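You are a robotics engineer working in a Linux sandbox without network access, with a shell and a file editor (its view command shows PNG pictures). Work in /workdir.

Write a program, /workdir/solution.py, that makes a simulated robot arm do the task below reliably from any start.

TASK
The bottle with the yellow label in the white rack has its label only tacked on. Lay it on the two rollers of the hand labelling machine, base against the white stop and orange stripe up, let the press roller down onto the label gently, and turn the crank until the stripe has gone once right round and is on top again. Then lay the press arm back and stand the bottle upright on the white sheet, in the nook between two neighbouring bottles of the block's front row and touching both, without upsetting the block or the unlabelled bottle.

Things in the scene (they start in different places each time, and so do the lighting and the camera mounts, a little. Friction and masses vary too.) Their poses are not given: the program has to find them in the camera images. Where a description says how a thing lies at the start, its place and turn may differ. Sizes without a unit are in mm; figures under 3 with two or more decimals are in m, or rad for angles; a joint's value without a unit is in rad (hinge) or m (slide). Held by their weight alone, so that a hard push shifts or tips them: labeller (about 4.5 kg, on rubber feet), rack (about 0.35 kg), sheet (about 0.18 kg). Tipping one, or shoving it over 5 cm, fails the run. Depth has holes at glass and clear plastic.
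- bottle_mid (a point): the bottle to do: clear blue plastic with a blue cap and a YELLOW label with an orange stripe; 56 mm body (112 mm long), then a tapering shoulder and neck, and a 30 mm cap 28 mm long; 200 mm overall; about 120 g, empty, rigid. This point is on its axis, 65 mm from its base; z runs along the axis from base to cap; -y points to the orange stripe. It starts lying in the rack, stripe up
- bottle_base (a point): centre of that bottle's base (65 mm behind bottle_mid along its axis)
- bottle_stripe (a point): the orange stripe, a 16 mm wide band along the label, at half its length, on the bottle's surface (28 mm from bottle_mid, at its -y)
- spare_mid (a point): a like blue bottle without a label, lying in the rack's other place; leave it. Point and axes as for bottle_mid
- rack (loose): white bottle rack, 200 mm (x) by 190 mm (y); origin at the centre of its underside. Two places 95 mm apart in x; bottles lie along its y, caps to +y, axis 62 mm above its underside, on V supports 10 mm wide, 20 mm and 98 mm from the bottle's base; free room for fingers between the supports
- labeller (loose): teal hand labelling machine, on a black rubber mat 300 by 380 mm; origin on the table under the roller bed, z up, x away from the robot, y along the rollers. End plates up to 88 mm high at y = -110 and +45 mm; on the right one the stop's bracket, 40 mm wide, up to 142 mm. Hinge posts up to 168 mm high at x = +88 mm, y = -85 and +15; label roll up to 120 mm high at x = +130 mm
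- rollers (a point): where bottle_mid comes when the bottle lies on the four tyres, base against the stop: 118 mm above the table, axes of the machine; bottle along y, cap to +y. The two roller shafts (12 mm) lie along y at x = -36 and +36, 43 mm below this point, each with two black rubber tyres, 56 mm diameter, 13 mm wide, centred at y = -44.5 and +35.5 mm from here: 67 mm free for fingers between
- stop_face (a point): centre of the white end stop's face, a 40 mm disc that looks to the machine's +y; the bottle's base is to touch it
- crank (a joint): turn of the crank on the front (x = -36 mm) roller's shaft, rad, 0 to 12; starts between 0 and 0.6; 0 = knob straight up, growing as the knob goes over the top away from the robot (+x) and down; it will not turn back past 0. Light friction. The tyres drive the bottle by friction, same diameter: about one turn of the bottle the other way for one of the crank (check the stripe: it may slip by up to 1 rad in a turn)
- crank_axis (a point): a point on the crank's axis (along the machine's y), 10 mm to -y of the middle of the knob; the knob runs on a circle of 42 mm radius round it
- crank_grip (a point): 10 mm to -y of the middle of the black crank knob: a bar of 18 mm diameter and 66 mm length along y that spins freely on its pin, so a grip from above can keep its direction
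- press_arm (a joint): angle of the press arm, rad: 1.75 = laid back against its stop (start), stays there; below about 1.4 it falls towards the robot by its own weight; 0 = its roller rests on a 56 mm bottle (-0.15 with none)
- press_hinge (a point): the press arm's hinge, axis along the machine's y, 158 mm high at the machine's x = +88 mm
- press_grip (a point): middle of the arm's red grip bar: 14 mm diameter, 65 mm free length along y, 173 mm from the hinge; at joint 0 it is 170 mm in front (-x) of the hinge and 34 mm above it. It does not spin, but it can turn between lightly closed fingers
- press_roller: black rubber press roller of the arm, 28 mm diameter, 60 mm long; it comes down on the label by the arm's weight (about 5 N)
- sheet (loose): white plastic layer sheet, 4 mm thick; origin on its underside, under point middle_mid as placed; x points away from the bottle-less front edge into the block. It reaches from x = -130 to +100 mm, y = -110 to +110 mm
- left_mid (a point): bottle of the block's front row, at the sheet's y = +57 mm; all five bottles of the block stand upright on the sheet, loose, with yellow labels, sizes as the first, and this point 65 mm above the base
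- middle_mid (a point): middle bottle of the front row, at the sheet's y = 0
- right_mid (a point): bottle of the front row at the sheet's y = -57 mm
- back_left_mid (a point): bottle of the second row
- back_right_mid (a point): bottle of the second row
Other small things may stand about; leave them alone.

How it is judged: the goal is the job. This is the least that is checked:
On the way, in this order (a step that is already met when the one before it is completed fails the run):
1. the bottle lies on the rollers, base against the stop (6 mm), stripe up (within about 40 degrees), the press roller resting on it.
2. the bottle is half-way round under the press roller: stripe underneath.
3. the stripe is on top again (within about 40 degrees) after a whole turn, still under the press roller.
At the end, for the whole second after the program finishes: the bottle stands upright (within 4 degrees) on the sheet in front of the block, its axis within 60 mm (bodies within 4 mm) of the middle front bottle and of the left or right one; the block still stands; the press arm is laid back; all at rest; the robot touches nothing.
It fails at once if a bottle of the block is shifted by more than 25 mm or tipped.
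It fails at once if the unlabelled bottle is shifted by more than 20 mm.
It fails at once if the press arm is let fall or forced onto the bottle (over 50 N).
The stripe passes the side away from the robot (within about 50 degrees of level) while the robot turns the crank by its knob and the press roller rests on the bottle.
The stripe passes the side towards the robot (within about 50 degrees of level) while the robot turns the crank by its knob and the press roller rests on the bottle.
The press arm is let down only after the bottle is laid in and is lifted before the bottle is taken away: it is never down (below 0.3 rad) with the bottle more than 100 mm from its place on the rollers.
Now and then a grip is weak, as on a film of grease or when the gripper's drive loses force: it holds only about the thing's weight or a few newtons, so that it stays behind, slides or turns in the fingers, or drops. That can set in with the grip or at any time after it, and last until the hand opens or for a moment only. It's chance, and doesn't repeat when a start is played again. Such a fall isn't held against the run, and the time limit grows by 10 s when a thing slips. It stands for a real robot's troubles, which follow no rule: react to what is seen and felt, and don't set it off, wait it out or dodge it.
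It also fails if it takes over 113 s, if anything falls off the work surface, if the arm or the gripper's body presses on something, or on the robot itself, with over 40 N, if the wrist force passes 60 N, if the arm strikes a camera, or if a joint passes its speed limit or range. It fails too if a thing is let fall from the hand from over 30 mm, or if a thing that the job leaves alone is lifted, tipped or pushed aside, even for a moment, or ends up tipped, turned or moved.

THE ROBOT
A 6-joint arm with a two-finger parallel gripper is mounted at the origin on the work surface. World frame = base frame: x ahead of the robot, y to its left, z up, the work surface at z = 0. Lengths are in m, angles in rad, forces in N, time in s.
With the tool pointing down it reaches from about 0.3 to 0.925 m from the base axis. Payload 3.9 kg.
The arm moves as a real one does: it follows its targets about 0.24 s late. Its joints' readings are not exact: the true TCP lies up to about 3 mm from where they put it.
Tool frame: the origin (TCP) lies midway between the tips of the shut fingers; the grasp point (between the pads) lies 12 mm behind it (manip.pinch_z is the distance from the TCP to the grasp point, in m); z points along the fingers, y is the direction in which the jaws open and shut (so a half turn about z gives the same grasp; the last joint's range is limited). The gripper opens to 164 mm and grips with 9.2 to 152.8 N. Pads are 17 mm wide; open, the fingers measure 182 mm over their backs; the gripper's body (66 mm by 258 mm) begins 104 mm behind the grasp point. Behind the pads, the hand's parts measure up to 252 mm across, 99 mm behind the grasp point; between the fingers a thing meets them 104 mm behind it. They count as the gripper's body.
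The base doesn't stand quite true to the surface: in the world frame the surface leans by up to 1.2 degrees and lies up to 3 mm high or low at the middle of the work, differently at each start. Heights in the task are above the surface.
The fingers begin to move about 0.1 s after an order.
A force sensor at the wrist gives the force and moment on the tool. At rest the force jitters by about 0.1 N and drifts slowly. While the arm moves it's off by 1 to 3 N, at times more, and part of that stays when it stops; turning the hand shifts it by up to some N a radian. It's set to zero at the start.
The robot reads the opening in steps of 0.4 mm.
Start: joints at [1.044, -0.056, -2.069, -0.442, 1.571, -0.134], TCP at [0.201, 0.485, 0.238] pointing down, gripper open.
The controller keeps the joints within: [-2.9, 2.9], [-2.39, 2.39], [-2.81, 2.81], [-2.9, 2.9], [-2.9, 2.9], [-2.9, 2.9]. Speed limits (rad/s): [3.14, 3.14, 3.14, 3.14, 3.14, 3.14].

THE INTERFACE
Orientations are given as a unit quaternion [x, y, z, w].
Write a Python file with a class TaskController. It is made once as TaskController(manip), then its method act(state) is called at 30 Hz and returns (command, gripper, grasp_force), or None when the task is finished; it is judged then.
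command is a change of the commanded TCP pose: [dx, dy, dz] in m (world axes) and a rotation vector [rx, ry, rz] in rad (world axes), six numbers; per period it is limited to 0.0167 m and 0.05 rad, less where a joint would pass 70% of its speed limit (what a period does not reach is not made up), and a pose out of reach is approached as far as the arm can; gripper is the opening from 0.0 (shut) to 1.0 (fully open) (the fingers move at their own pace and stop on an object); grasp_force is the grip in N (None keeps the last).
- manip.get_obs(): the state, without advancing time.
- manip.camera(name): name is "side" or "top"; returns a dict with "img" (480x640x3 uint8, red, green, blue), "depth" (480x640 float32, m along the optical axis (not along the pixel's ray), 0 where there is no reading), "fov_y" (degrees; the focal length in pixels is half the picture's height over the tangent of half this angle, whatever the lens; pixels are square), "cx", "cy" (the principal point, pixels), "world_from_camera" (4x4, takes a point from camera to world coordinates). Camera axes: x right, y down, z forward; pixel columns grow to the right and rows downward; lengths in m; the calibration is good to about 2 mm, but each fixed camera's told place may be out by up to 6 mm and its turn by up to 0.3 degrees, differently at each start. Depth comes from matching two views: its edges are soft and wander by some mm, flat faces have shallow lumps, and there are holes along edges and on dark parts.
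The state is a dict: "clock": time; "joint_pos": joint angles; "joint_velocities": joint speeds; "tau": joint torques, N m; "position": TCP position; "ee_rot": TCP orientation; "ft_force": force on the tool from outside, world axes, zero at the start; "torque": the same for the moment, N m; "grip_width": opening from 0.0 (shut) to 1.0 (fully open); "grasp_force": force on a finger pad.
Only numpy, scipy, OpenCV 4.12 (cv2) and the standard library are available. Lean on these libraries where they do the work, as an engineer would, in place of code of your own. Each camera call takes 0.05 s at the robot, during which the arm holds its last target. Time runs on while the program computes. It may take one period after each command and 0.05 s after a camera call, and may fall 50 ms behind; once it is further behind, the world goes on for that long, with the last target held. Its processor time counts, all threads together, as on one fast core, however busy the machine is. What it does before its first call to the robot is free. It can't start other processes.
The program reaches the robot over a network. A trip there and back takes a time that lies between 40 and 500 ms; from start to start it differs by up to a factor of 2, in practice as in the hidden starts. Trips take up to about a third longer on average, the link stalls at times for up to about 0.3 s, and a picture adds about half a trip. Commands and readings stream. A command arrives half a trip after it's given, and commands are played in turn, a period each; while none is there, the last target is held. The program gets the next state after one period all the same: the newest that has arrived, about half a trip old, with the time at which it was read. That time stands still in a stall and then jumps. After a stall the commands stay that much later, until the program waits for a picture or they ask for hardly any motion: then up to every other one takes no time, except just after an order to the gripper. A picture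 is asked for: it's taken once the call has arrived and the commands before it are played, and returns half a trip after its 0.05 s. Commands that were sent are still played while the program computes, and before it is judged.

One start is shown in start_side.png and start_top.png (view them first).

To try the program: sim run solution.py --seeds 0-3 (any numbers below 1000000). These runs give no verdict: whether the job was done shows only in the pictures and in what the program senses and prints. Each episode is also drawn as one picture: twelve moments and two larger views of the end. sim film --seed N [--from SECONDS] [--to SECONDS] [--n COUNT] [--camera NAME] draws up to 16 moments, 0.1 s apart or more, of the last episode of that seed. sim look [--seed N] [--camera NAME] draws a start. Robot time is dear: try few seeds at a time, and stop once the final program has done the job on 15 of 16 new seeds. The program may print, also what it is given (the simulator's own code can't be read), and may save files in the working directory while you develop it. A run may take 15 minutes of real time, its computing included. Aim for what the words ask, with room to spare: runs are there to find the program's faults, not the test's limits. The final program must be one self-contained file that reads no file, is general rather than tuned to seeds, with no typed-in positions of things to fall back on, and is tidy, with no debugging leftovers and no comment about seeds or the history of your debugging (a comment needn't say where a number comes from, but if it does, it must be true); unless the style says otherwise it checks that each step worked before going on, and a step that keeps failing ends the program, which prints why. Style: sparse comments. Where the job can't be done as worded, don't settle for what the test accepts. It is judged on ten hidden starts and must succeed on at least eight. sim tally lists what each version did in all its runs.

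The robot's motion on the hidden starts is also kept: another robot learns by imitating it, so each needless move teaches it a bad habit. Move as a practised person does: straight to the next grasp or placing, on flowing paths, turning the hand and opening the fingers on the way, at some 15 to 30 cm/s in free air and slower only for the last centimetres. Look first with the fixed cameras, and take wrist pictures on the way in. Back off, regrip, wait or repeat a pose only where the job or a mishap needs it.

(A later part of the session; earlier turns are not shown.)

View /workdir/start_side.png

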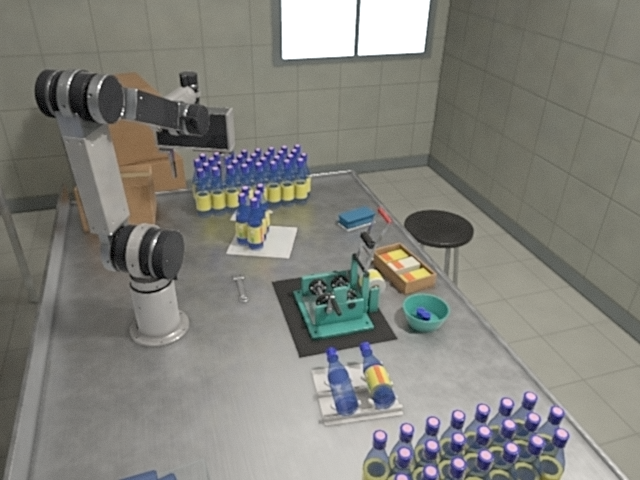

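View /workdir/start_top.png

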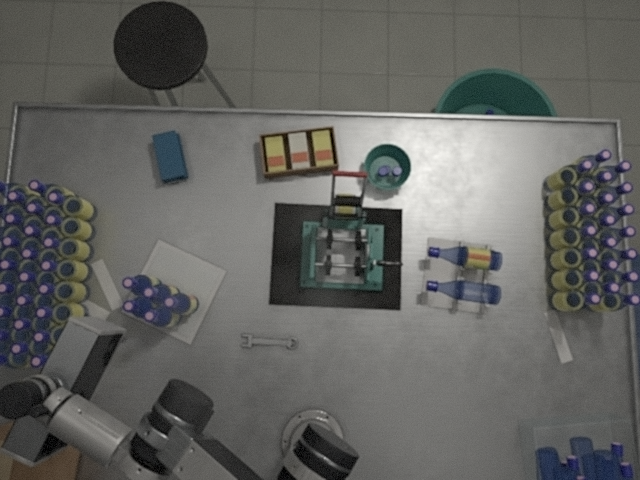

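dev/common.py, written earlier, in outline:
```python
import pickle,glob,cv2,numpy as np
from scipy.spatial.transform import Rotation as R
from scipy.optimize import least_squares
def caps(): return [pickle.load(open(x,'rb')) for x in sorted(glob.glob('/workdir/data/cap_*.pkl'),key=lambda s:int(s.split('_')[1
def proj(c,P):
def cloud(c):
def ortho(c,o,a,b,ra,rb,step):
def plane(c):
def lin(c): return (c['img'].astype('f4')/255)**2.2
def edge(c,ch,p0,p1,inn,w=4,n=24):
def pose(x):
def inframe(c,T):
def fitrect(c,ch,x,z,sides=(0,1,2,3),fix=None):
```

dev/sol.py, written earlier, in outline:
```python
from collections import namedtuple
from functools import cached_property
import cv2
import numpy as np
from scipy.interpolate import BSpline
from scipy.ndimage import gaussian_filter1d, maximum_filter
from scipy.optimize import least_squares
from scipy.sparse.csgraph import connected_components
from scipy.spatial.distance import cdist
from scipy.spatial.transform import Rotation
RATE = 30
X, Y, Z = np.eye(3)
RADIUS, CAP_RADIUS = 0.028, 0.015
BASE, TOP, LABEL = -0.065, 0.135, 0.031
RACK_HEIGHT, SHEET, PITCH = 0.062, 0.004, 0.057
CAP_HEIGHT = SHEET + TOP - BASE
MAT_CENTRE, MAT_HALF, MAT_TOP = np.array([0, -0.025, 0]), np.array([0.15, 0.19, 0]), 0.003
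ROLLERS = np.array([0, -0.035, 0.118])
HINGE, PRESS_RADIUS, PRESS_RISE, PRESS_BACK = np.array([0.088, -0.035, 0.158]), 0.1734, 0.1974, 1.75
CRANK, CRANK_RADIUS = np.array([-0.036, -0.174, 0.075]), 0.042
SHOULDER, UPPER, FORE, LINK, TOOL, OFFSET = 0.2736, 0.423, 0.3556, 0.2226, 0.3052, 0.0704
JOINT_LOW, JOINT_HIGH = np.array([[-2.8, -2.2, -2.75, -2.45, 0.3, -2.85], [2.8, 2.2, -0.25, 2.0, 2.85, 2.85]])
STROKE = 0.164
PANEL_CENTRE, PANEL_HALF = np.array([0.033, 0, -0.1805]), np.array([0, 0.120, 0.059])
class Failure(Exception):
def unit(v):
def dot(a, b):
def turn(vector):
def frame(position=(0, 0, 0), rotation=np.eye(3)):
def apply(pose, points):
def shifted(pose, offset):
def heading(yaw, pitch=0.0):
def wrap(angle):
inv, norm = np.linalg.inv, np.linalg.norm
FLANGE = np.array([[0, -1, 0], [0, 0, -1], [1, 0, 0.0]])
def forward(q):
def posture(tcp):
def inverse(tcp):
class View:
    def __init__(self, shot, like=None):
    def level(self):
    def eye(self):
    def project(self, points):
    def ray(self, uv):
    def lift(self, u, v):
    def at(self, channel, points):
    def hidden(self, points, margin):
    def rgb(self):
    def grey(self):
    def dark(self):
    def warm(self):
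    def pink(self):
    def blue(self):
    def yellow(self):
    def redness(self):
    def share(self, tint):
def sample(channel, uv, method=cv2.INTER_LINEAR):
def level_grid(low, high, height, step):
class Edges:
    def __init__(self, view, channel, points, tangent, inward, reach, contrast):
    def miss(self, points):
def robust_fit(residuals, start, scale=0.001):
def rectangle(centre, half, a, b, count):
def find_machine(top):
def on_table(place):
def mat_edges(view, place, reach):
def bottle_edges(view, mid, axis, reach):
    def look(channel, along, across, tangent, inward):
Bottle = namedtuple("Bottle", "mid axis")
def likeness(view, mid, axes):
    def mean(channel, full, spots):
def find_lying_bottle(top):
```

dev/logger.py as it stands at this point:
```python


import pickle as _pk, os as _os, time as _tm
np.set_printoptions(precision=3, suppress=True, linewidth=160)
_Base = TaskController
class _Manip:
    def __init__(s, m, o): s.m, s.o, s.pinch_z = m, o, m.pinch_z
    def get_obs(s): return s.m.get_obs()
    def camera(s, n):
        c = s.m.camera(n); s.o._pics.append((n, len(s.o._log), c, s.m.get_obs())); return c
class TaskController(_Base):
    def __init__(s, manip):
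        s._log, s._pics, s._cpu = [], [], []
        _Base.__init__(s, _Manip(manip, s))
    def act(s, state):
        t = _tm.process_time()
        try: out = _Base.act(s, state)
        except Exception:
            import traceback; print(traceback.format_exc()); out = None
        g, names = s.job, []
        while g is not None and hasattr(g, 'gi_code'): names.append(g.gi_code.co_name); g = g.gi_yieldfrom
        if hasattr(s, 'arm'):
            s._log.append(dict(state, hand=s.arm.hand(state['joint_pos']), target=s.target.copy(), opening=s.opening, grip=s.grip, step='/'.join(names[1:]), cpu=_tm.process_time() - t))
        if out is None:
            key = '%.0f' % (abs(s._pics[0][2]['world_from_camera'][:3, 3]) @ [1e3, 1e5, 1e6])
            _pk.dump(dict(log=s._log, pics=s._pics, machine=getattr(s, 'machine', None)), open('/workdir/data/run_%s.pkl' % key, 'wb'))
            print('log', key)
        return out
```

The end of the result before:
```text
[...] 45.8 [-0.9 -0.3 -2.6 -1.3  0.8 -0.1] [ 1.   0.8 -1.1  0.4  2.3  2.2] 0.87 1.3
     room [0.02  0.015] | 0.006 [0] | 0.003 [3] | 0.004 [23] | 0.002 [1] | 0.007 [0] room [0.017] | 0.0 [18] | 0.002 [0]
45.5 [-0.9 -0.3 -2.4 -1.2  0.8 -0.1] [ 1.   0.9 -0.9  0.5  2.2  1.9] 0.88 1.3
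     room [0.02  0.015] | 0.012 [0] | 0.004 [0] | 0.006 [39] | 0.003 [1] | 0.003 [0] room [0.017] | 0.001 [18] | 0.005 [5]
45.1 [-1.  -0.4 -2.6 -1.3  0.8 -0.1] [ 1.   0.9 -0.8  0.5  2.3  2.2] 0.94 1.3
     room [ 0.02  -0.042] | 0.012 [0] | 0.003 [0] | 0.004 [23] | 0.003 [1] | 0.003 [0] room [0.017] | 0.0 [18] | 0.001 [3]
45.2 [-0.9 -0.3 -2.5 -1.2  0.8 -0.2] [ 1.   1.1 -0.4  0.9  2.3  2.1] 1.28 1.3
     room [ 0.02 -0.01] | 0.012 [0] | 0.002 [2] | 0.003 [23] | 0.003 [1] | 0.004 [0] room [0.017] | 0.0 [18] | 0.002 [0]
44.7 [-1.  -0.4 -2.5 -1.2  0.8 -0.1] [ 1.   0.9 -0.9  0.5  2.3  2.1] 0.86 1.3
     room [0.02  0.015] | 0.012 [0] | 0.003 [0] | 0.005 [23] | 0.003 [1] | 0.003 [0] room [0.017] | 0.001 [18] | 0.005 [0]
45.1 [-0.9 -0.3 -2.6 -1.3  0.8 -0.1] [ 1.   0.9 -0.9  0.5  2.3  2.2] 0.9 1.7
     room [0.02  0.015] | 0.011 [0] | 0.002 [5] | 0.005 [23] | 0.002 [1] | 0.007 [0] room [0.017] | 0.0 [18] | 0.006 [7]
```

```bash
cd /workdir; cat dev/sol.py dev/logger.py > dev/run.py; time sim run dev/run.py --seeds 0
```

```text
seed 0: ran (41.96 s, 1.07 s of it while the program computed)
  peaks (forces smoothed over 0.04 s; joint_speed as a share of its limit): {'wrist_N': 24.34, 'joint_speed': 0.29}
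  printed:
    stripe0 2.0 press 1.7600000000000018
    knob 0.18000000000000002 0.18
    room [ 0.014 -0.006]
    route 0.012 [0]
    hand err [-1.349 -0.482  1.491]
    bottle [ 0.08   0.061 -1.136] [ 0.     0.    -0.002]
    route 0.0028 [2]
    hand err [-2.213 -0.991 -0.501]
    laid [-0.232  0.631 -1.702] [-0.019  1.     0.007]
    stripe1 6.000000000000001
    route 0.0032 [23]
    press 0.010000000000000175 knob 4.8
    route 0.0026 [1]
    stripe -180.0 0.0
    stripe 68.0 0.30532860807530815
    stripe 50.0 5.922465517213716
    stripe -180.0 0.0
    stripe -180.0 0.0
    route 0.0047 [0]
    stopped: it slipped from the fingers
    log 1416331
seed 0 drawn, picture: /workdir/pics/film_16_0.png
1 run

real	1m1.633s
user	0m0.032s
sys	0m0.000s
```

View /workdir/pics/film_16_0.png

```bash
cd /workdir; cat > dev/plot.py <<'E'
from common import *
import sys
def load(k): return pickle.load(open('/workdir/data/run_%s.pkl'%k,'rb'))
def plot(r,t0=0,t1=999,out='pics/plot.png'):
    L=[l for l in r['log'] if t0<=l['clock']<=t1];T=np.array([l['clock'] for l in L]);M=np.linalg.inv(r['machine'])
    H=np.array([(M@l['hand'])[:3,3] for l in L])*1e3
    rows=[('force',np.array([l['ft_force'] for l in L])),('hand',H),('err mm',np.clip(np.array([l['position']-l['target'][:3,3] for l in L])*1e3,-6,6)),('width/pad',np.array([[l['grip_width']*164,l['grasp_force'],l['opening']*1e3] for l in L]).clip(0,90)),('torque',np.array([l['torque'] for l in L]))]
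    W=1800;h=260;im=np.full((h*len(rows),W,3),255,'u1');X=lambda t:(50+(t-T[0])/(T[-1]-T[0])*(W-60))
    for i,(n,Y) in enumerate(rows):
        lo,hi=Y.min(),Y.max()+1e-6;y=lambda v:i*h+h-15-(v-lo)/(hi-lo)*(h-30)
        st=10**np.floor(np.log10((hi-lo)/3));st*=[1,2,5][int((hi-lo)/st>10)+int((hi-lo)/st>20)]
        for v in np.arange(np.ceil(lo/st)*st,hi,st): cv2.line(im,(50,int(y(v))),(W,int(y(v))),(225,)*3);cv2.putText(im,'%g'%round(v,3),(0,int(y(v))+4),0,.4,(0,0,0))
        for t in np.arange(np.ceil(T[0]),T[-1],1 if T[-1]-T[0]<40 else 2): cv2.line(im,(int(X(t)),i*h),(int(X(t)),i*h+h-12),(225,)*3);cv2.putText(im,'%d'%t,(int(X(t))-5,i*h+h-2),0,.35,(0,0,0))
        for k,c in enumerate([(0,0,220),(0,150,0),(220,0,0)]): cv2.polylines(im,[np.c_[X(T),y(Y[:,k])].astype('i4')],False,c,1,cv2.LINE_AA)
        cv2.putText(im,n,(55,i*h+14),0,.55,(0,0,0))
    last=None;j=0
    for l in L:
        s=l['step'].split('/')[-2:]
        if s!=last: last=s;j+=1;cv2.putText(im,'/'.join(s),(int(X(l['clock'])),h+28+j%8*12),0,.33,(90,90,90))
    cv2.imwrite(out,im)
if __name__=='__main__': plot(load(sys.argv[1]),*map(float,sys.argv[2:]))
E
python3 dev/plot.py 1416331
cat > dev/crops.py <<'E'
from plot import *
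from sol import View
r=load(sys.argv[1]);o=[];sel=[int(x) for x in sys.argv[2].split(',')] if len(sys.argv)>2 and sys.argv[2]!='all' else range(len(r['pics']))
ctr=r['machine']@[0,-.06,.11,1];half=int(sys.argv[3]) if len(sys.argv)>3 else 60
for i in sel:
    n,k,c,st=r['pics'][i];u=proj(c,ctr[:3] if len(sys.argv)<5 else st['position']);im=cv2.resize(cv2.getRectSubPix(c['img'],(2*half,2*half),tuple(u.round()))[...,::-1],(440,440),interpolation=cv2.INTER_CUBIC)
    im=(255*(im/255)**.8).astype('u1');cv2.putText(im,'%d %s %.1f'%(i,n,st['clock']),(4,16),0,.55,(0,255,255));o.append(im)
o+=[o[0]*0]*(-len(o)%4)
cv2.imwrite('pics/crops.png',np.vstack([np.hstack(o[i:i+4]) for i in range(0,len(o),4)]))
E
python3 dev/crops.py 1416331
```

View /workdir/pics/plot.png

View /workdir/pics/crops.png

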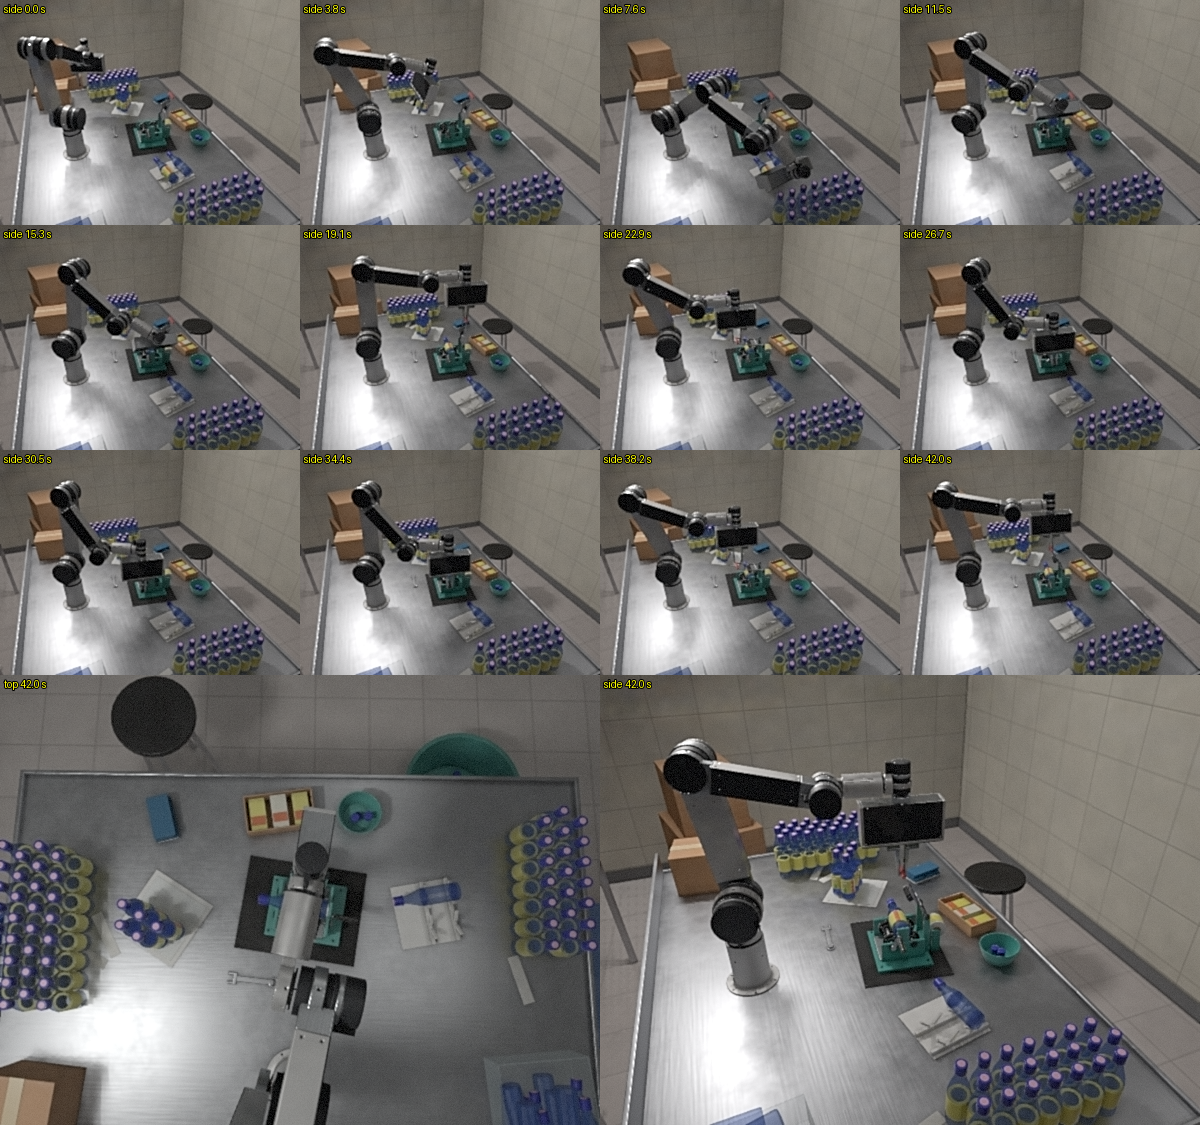

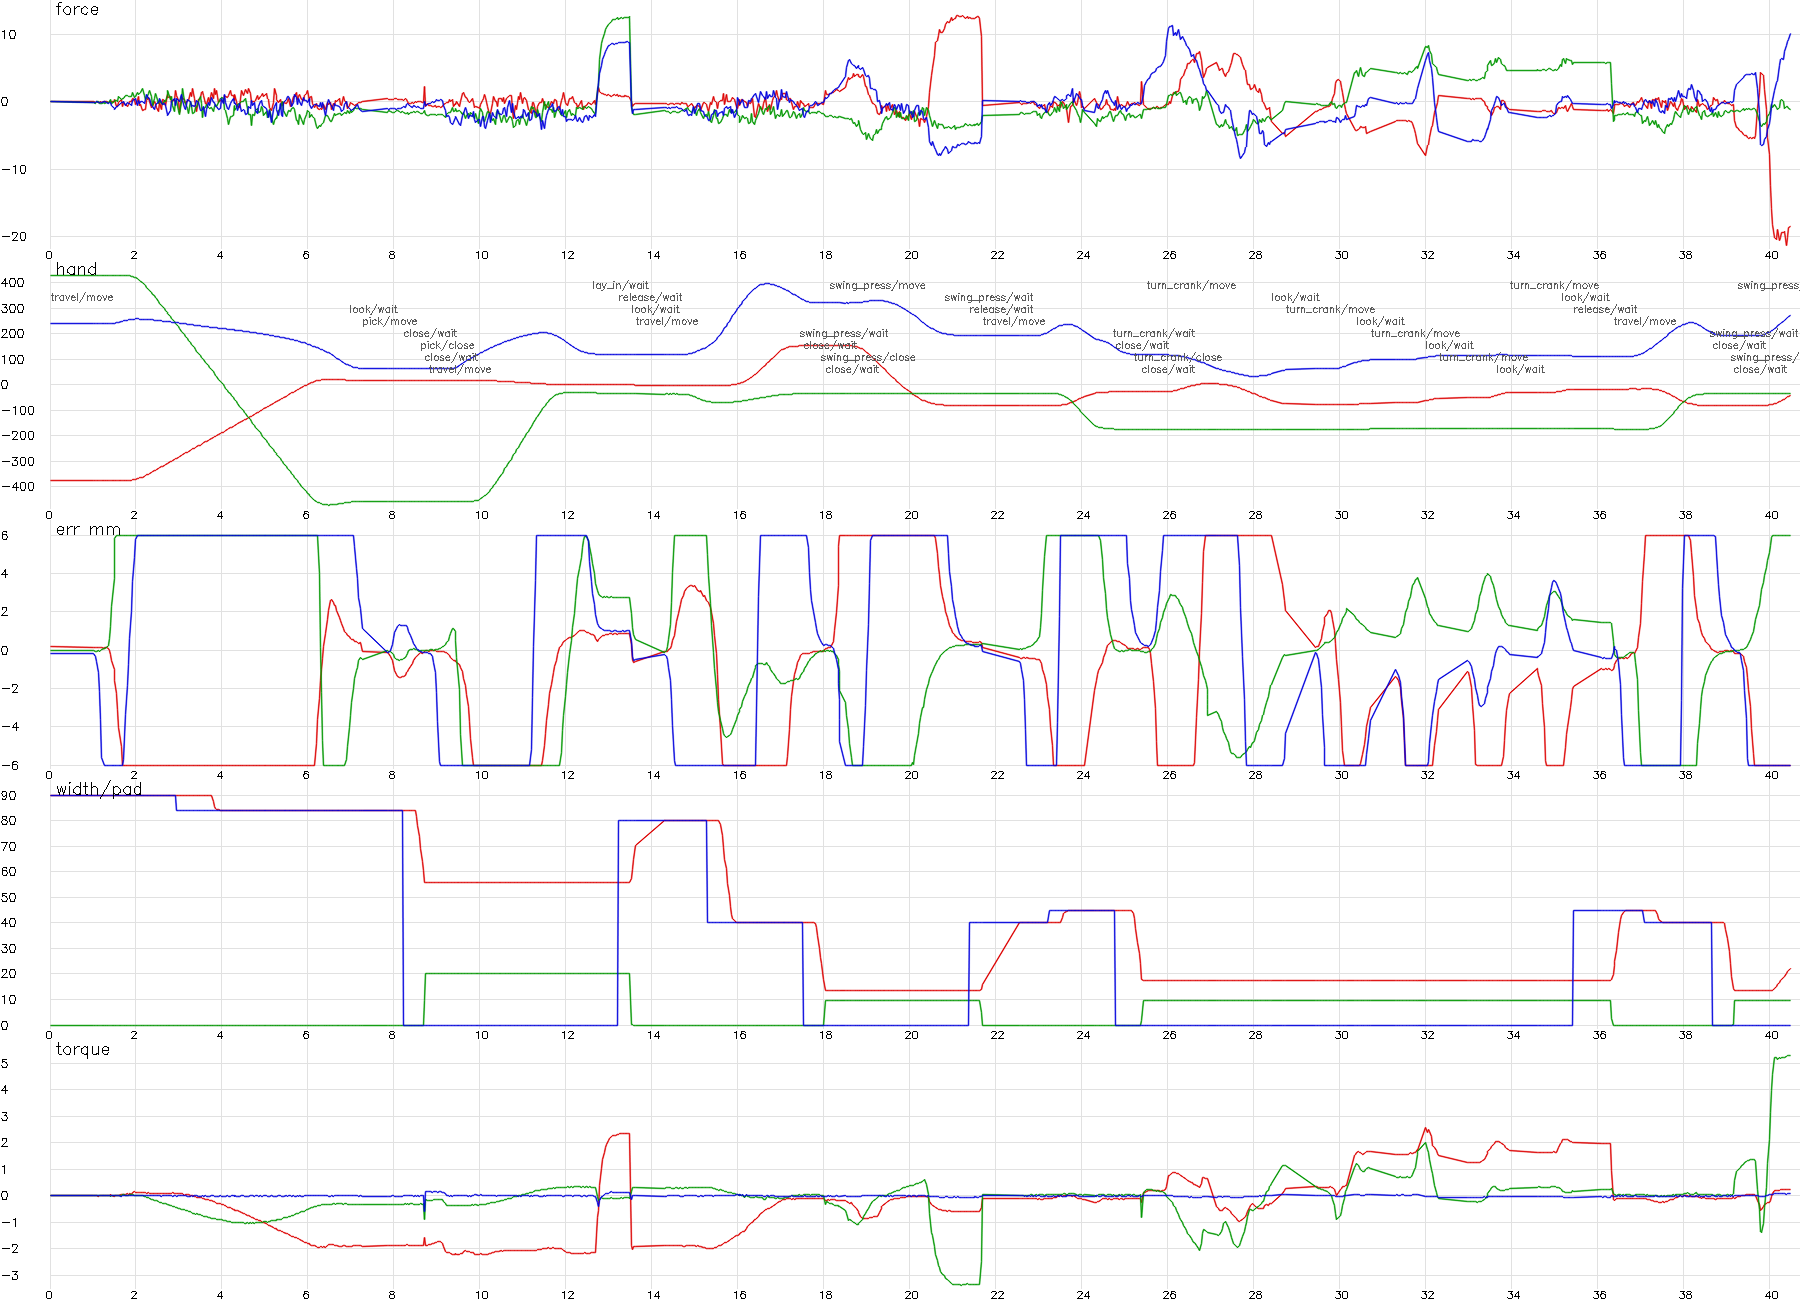

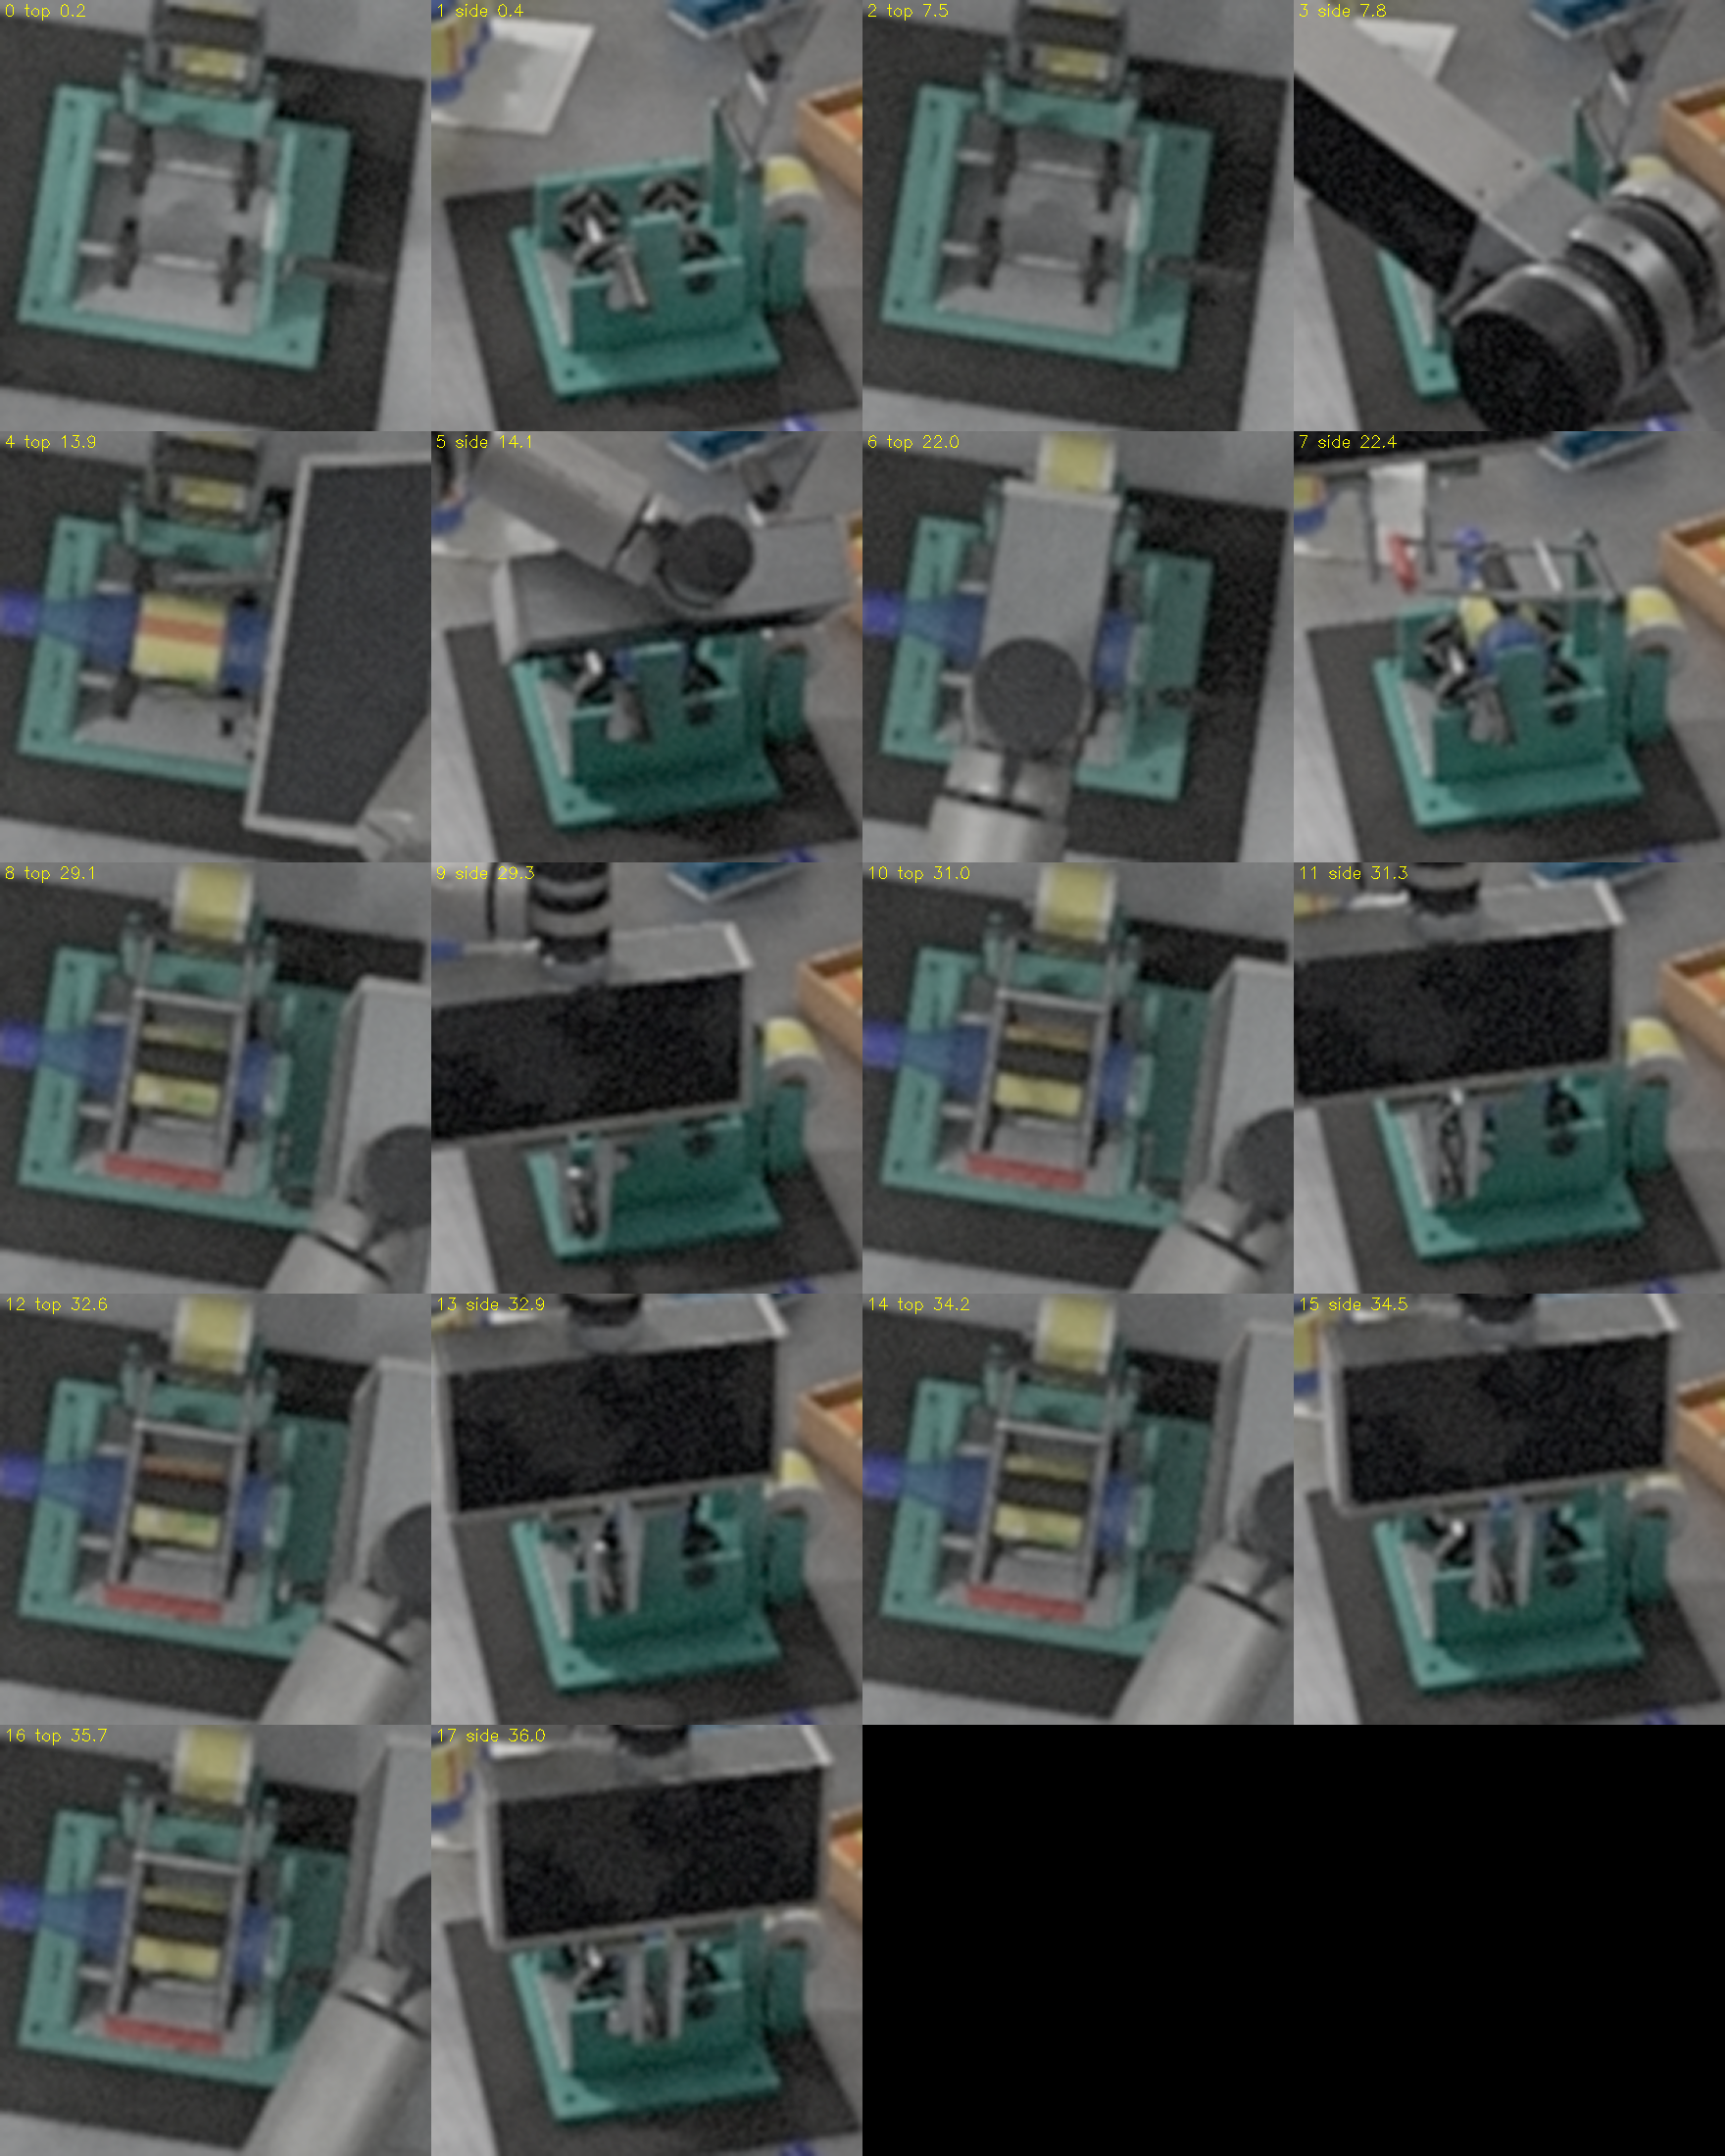

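```bash
cd /workdir; cat > dev/t8.py <<'E'
from plot import *
from sol import HINGE
r=load(sys.argv[1]);M=np.linalg.inv(r['machine'])
for l in r['log'][::2]:
    if any(float(a)<l['clock']<float(b) for a,b in zip(sys.argv[2::2],sys.argv[3::2])):
        p=(M@l['hand'])[:3,3];d=p-HINGE
        print('%.2f'%l['clock'],(p*1e3).round(1),'r %.1f q %.3f'%(np.hypot(d[0],d[2])*1e3,np.arctan2(d[2],-d[0])-.1974),(M[:3,:3]@l['ft_force']).round(1),l['torque'].round(2),'w %.1f %.1f'%(l['grip_width']*164,l['grasp_force']),l['step'])
E
python3 dev/t8.py 1416331 17.8 22 38.8 42; sim film --seed 0 --from 39 --to 41.5 --n 6
```

```text
17.86 [151.7 -34.9 320.3] r 174.4 q 1.747 [-0.  -1.4 -0.4] [-0.1   0.02 -0.02] w 35.0 0.0 swing_press/close/wait
17.93 [151.7 -34.9 319.9] r 174.0 q 1.748 [ 0.  -1.6 -0.2] [-0.11  0.02 -0.01] w 26.3 0.0 swing_press/close
17.98 [151.7 -34.9 319.7] r 173.8 q 1.749 [-0.1 -1.8 -0.1] [-0.12  0.02 -0.02] w 17.9 0.0 swing_press/close
18.06 [151.8 -34.8 319.7] r 173.9 q 1.749 [ 1.4 -1.9  0.5] [-0.17 -0.23 -0.02] w 13.5 9.5 swing_press/close/wait
18.13 [151.8 -34.9 319.7] r 173.8 q 1.749 [ 1.5 -1.8  1.2] [-0.17 -0.29 -0.02] w 13.5 9.5 swing_press/move
18.18 [151.8 -34.9 319.6] r 173.8 q 1.750 [ 1.7 -1.8  1.2] [-0.16 -0.3  -0.02] w 13.5 9.5 swing_press/move
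18.26 [151.8 -34.9 319.6] r 173.8 q 1.750 [ 1.8 -1.9  1.8] [-0.16 -0.36 -0.02] w 13.5 9.5 swing_press/move
18.33 [151.9 -34.9 319.6] r 173.8 q 1.750 [ 2.1 -2.   2.2] [-0.18 -0.39 -0.02] w 13.5 9.5 swing_press/move
18.38 [151.9 -34.9 319.7] r 173.8 q 1.750 [ 1.9 -1.8  2.5] [-0.18 -0.42 -0.01] w 13.5 9.5 swing_press/move
18.38 [151.9 -34.9 319.7] r 173.8 q 1.750 [ 1.9 -1.8  2.5] [-0.18 -0.42 -0.01] w 13.5 9.5 swing_press/move
18.53 [151.9 -34.9 319.6] r 173.8 q 1.750 [ 3.  -2.   5.1] [-0.22 -0.68 -0.02] w 13.5 9.5 swing_press/move
18.59 [151.8 -34.9 319.6] r 173.8 q 1.749 [ 3.7 -2.   6.3] [-0.29 -0.9  -0.02] w 13.5 9.5 swing_press/move
18.67 [151.2 -34.9 319.8] r 173.7 q 1.746 [ 4.1 -2.3  5.6] [-0.32 -0.99 -0.02] w 13.5 9.5 swing_press/move
18.72 [150.3 -34.9 320.2] r 173.8 q 1.740 [ 4.3 -2.5  5.4] [-0.4  -1.02 -0.03] w 13.5 9.5 swing_press/move
18.80 [146.9 -34.8 321.3] r 173.6 q 1.720 [ 4.5 -2.5  5.4] [-0.61 -1.08 -0.03] w 13.5 9.5 swing_press/move
18.85 [143.5 -34.8 322.4] r 173.5 q 1.699 [ 4.2 -3.5  4.8] [-0.77 -0.99 -0.03] w 13.5 9.5 swing_press/move
18.93 [136.2 -34.8 324.4] r 173.3 q 1.655 [ 4.5 -4.3  4.8] [-0.86 -0.79 -0.  ] w 13.5 9.5 swing_press/move
18.99 [127.9 -34.7 326.2] r 172.9 q 1.606 [ 3.1 -5.3  3.8] [-0.86 -0.59 -0.01] w 13.5 9.5 swing_press/move
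19.06 [118.4 -34.7 327.9] r 172.6 q 1.551 [ 1.7 -5.   3.5] [-0.84 -0.41 -0.  ] w 13.5 9.5 swing_press/move
19.13 [106.7 -34.7 329.1] r 172.1 q 1.482 [ 0.6 -5.7  1.9] [-0.81 -0.23  0.01] w 13.5 9.5 swing_press/move
19.20 [ 95.8 -34.7 329.5] r 171.7 q 1.419 [ 0.2 -4.7  1.9] [-0.78 -0.15  0.01] w 13.5 9.5 swing_press/move
19.26 [ 85.8 -34.7 329.2] r 171.3 q 1.361 [-1.1 -4.9  0.1] [-0.79 -0.06 -0.01] w 13.5 9.5 swing_press/move
19.33 [ 73.1 -34.6 328.3] r 171.0 q 1.286 [-0.6 -4.2 -1.3] [-0.47 -0.02 -0.01] w 13.5 9.5 swing_press/move
19.38 [ 66.1 -34.6 327.6] r 171.0 q 1.245 [-0.4 -3.3 -1. ] [-0.36 -0.01 -0.01] w 13.5 9.5 swing_press/move
19.46 [ 52.3 -34.5 325.3] r 171.0 q 1.163 [-1.1 -2.3 -0.3] [-0.25  0.02 -0.02] w 13.5 9.5 swing_press/move
19.53 [ 40.  -34.5 322.2] r 171.0 q 1.089 [-0.9 -2.6 -0.1] [-0.17  0.08 -0.02] w 13.5 9.5 swing_press/move
19.60 [ 29.3 -34.5 318.7] r 171.1 q 1.023 [-0.2 -1.6 -1.3] [-0.14  0.13 -0.02] w 13.5 9.5 swing_press/move
19.66 [ 20.1 -34.5 315. ] r 171.1 q 0.965 [-1.6 -1.2 -0.7] [-0.1   0.16 -0.01] w 13.5 9.5 swing_press/move
19.73 [  8.6 -34.4 309.6] r 171.1 q 0.891 [-2.  -1.9 -0.3] [-0.1  0.2 -0. ] w 13.5 9.5 swing_press/move
19.79 [ -0.  -34.5 304.8] r 171.2 q 0.833 [-1.9 -1.9 -1.3] [-0.08  0.23 -0.01] w 13.5 9.5 swing_press/move
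19.86 [ -9.6 -34.4 298.7] r 171.2 q 0.767 [-2.  -2.9 -1.8] [-0.06  0.31 -0.01] w 13.5 9.5 swing_press/move
19.93 [-18.6 -34.4 292. ] r 171.3 q 0.701 [-2.2 -2.4 -0.4] [-0.05  0.33 -0.02] w 13.5 9.5 swing_press/move
20.00 [-28.3 -34.4 283.8] r 171.3 q 0.627 [-1.5 -1.5 -1.7] [-0.03  0.37 -0.  ] w 13.5 9.5 swing_press/move
20.07 [-36.4 -34.4 275.9] r 171.4 q 0.561 [-1.4 -1.9 -2.3] [-0.03  0.39 -0.  ] w 13.5 9.5 swing_press/move
20.11 [-41.1 -34.5 270.7] r 171.4 q 0.520 [-0.9 -3.1 -1.3] [-0.03  0.43 -0.01] w 13.5 9.5 swing_press/move
20.19 [-50.1 -34.5 259.7] r 171.5 q 0.438 [-2.3 -2.  -0.6] [-0.02  0.46 -0.01] w 13.5 9.5 swing_press/move
20.26 [-56.5 -34.5 250.6] r 171.6 q 0.372 [-2.2 -2.2 -1.2] [-0.03  0.51 -0.  ] w 13.5 9.5 swing_press/move
20.31 [-60.8 -34.5 243.7] r 171.7 q 0.325 [-2.4 -1.3 -2.4] [-0.03  0.56 -0.  ] w 13.5 9.5 swing_press/move
20.39 [-67.1 -34.5 232.5] r 172.1 q 0.250 [-2.  -1.2 -2.3] [-0.04  0.41 -0.02] w 13.5 9.5 swing_press/move
20.46 [-71.1 -34.5 224.6] r 172.4 q 0.199 [ 1.7 -1.7 -6. ] [-0.21 -0.69 -0.02] w 13.5 9.5 swing_press/move
20.52 [-73.8 -34.5 218.3] r 172.7 q 0.159 [ 5.5 -2.9 -5.9] [-0.36 -1.5  -0.03] w 13.5 9.5 swing_press/move
20.60 [-76.1 -34.5 212.2] r 172.8 q 0.121 [ 9.2 -1.9 -7.1] [-0.46 -2.23 -0.05] w 13.5 9.5 swing_press/move
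20.67 [-77.7 -34.5 207.6] r 172.9 q 0.093 [10.3 -1.8 -7.9] [-0.51 -2.62 -0.04] w 13.5 9.5 swing_press/move
20.73 [-78.7 -34.5 204.2] r 173.0 q 0.073 [10.7 -1.8 -8. ] [-0.53 -2.86 -0.06] w 13.5 9.5 swing_press/move
20.80 [-79.7 -34.5 200.7] r 173.1 q 0.052 [11.5 -2.3 -7. ] [-0.57 -3.03 -0.06] w 13.5 9.5 swing_press/wait
20.87 [-80.4 -34.5 198.2] r 173.1 q 0.037 [12.4 -1.9 -7.1] [-0.59 -3.16 -0.05] w 13.5 9.5 swing_press/wait
20.93 [-80.8 -34.5 196.3] r 173.1 q 0.025 [12.3 -2.1 -7.5] [-0.58 -3.24 -0.06] w 13.5 9.5 swing_press/wait
21.00 [-81.2 -34.5 194.8] r 173.1 q 0.017 [12.6 -2.  -6.6] [-0.59 -3.35 -0.06] w 13.5 9.5 swing_press/wait
21.06 [-81.4 -34.5 193.9] r 173.2 q 0.011 [12.9 -2.2 -6.8] [-0.59 -3.37 -0.06] w 13.5 9.5 swing_press/wait
21.11 [-81.5 -34.5 193.4] r 173.2 q 0.008 [13.4 -1.8 -6.3] [-0.59 -3.37 -0.05] w 13.5 9.5 swing_press/wait
21.19 [-81.6 -34.5 192.9] r 173.2 q 0.005 [13.2 -1.8 -6.1] [-0.59 -3.37 -0.06] w 13.5 9.5 swing_press/wait
21.25 [-81.6 -34.5 192.7] r 173.1 q 0.005 [13.1 -1.8 -6.2] [-0.59 -3.37 -0.06] w 13.5 9.5 swing_press/wait
21.33 [-81.7 -34.5 192.5] r 173.2 q 0.003 [13.1 -1.6 -6.2] [-0.59 -3.33 -0.06] w 13.5 9.5 swing_press/wait
21.40 [-81.7 -34.5 192.5] r 173.2 q 0.003 [12.9 -1.5 -6. ] [-0.58 -3.35 -0.06] w 13.5 9.5 swing_press/release/wait
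21.47 [-81.7 -34.5 192.4] r 173.2 q 0.003 [12.8 -1.6 -6.2] [-0.59 -3.35 -0.05] w 13.5 9.5 swing_press/release/wait
21.52 [-81.7 -34.5 192.4] r 173.2 q 0.003 [12.9 -1.6 -6. ] [-0.59 -3.35 -0.05] w 13.5 9.5 swing_press/release/wait
21.60 [-81.7 -34.5 192.4] r 173.2 q 0.002 [13.1 -1.6 -6.1] [-0.58 -3.35 -0.06] w 13.5 9.5 swing_press/release/wait
21.67 [-81.7 -34.5 192.4] r 173.2 q 0.003 [10.  -1.5 -5.1] [-0.45 -2.49 -0.05] w 13.9 4.8 swing_press/release/wait
38.84 [-82.1 -35.  195. ] r 174.1 q 0.017 [-0.1 -2.1 -0.4] [-0.11  0.03 -0.02] w 40.2 0.0 swing_press/close/wait
38.92 [-82.1 -35.  193.6] r 173.8 q 0.009 [ 0.3 -1.8 -0.1] [-0.1   0.02 -0.01] w 40.2 0.0 swing_press/close/wait
38.98 [-82.1 -34.9 193. ] r 173.6 q 0.006 [ 0.3 -1.2 -0.2] [-0.09  0.01 -0.01] w 37.4 0.0 swing_press/close/wait
39.06 [-82.1 -34.9 192.6] r 173.6 q 0.003 [-0.1 -1.6 -0.1] [-0.1   0.02 -0.01] w 28.6 0.0 swing_press/close/wait
39.12 [-82.1 -34.9 192.3] r 173.5 q 0.002 [-0.3 -1.3 -0.1] [-0.1   0.02 -0.01] w 19.1 0.0 swing_press/close
39.19 [-82.2 -34.9 192.1] r 173.6 q 0.001 [-2.5 -1.9  1.7] [-0.11  0.57 -0.  ] w 13.5 9.5 swing_press/close/wait
39.26 [-82.2 -34.9 192.1] r 173.6 q 0.000 [-3.6 -1.9  2.7] [-0.04  0.95 -0.01] w 13.5 9.5 swing_press/move
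39.32 [-82.2 -34.8 192.1] r 173.6 q 0.000 [-4.2 -2.   3.2] [-0.03  1.07 -0.01] w 13.5 9.5 swing_press/move
39.39 [-82.2 -34.8 192. ] r 173.6 q 0.000 [-4.6 -1.7  3.6] [0.01 1.18 0.  ] w 13.5 9.5 swing_press/move
39.46 [-82.2 -34.9 192. ] r 173.6 q -0.000 [-4.8 -1.7  4. ] [ 0.02  1.29 -0.  ] w 13.5 9.5 swing_press/move
39.52 [-82.2 -34.9 192. ] r 173.6 q -0.000 [-5.3 -1.8  4.1] [0.03 1.34 0.01] w 13.5 9.5 swing_press/move
39.58 [-82.2 -34.9 192. ] r 173.6 q -0.000 [-5.3 -1.9  4.2] [0.04 1.35 0.01] w 13.5 9.5 swing_press/move
39.66 [-82.3 -34.9 192. ] r 173.6 q -0.001 [-5.2 -1.8  4.1] [0.03 1.35 0.  ] w 13.5 9.5 swing_press/move
39.73 [-82.3 -34.8 192. ] r 173.7 q -0.000 [-0.6 -2.   2. ] [-0.17  0.24 -0.01] w 13.5 9.5 swing_press/move
39.79 [-82.2 -34.9 192.9] r 173.8 q 0.005 [ 4.8 -2.9 -6.3] [-0.54 -1.37 -0.03] w 13.5 9.5 swing_press/move
39.85 [-81.8 -34.9 195. ] r 173.8 q 0.017 [ 4.3 -2.6 -6.4] [-0.41 -1.04 -0.03] w 13.5 9.5 swing_press/move
39.92 [-80.6 -34.8 199.8] r 173.7 q 0.046 [-0.6 -3.  -5.1] [-0.31  0.3   0.  ] w 13.5 9.5 swing_press/move
39.99 [-79.  -34.8 205.8] r 173.7 q 0.081 [-7.5 -2.8 -3.3] [-0.24  2.13  0.03] w 13.5 9.5 swing_press/move
40.05 [-77.1 -34.8 211.9] r 173.7 q 0.118 [-15.6  -2.7  -0.5] [-0.02  3.97  0.05] w 13.5 9.5 swing_press/move
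40.12 [-73.7 -34.8 221. ] r 173.6 q 0.174 [-19.9  -3.4   1.7] [0.19 5.21 0.08] w 14.3 9.5 swing_press/move
40.19 [-69.2 -34.8 230.4] r 173.1 q 0.234 [-18.5  -3.9   3.2] [0.19 5.14 0.07] w 15.9 9.5 swing_press/move
40.26 [-63.7 -34.9 240.5] r 172.7 q 0.301 [-20.1  -2.7   6.3] [0.22 5.19 0.07] w 17.5 9.5 swing_press/move
40.32 [-58.4 -34.9 249.2] r 172.5 q 0.359 [-19.3  -2.8   6.3] [0.22 5.22 0.07] w 18.7 9.5 swing_press/move
40.39 [-51.  -34.9 259.9] r 172.4 q 0.435 [-21.   -3.8   8.5] [0.23 5.27 0.05] w 20.3 9.5 swing_press/move
40.45 [-44.8 -34.9 267.8] r 172.3 q 0.494 [-18.4  -3.8   9.3] [0.24 5.29 0.08] w 21.5 9.5 swing_press/move
picture: /workdir/pics/part_0_0.png
```

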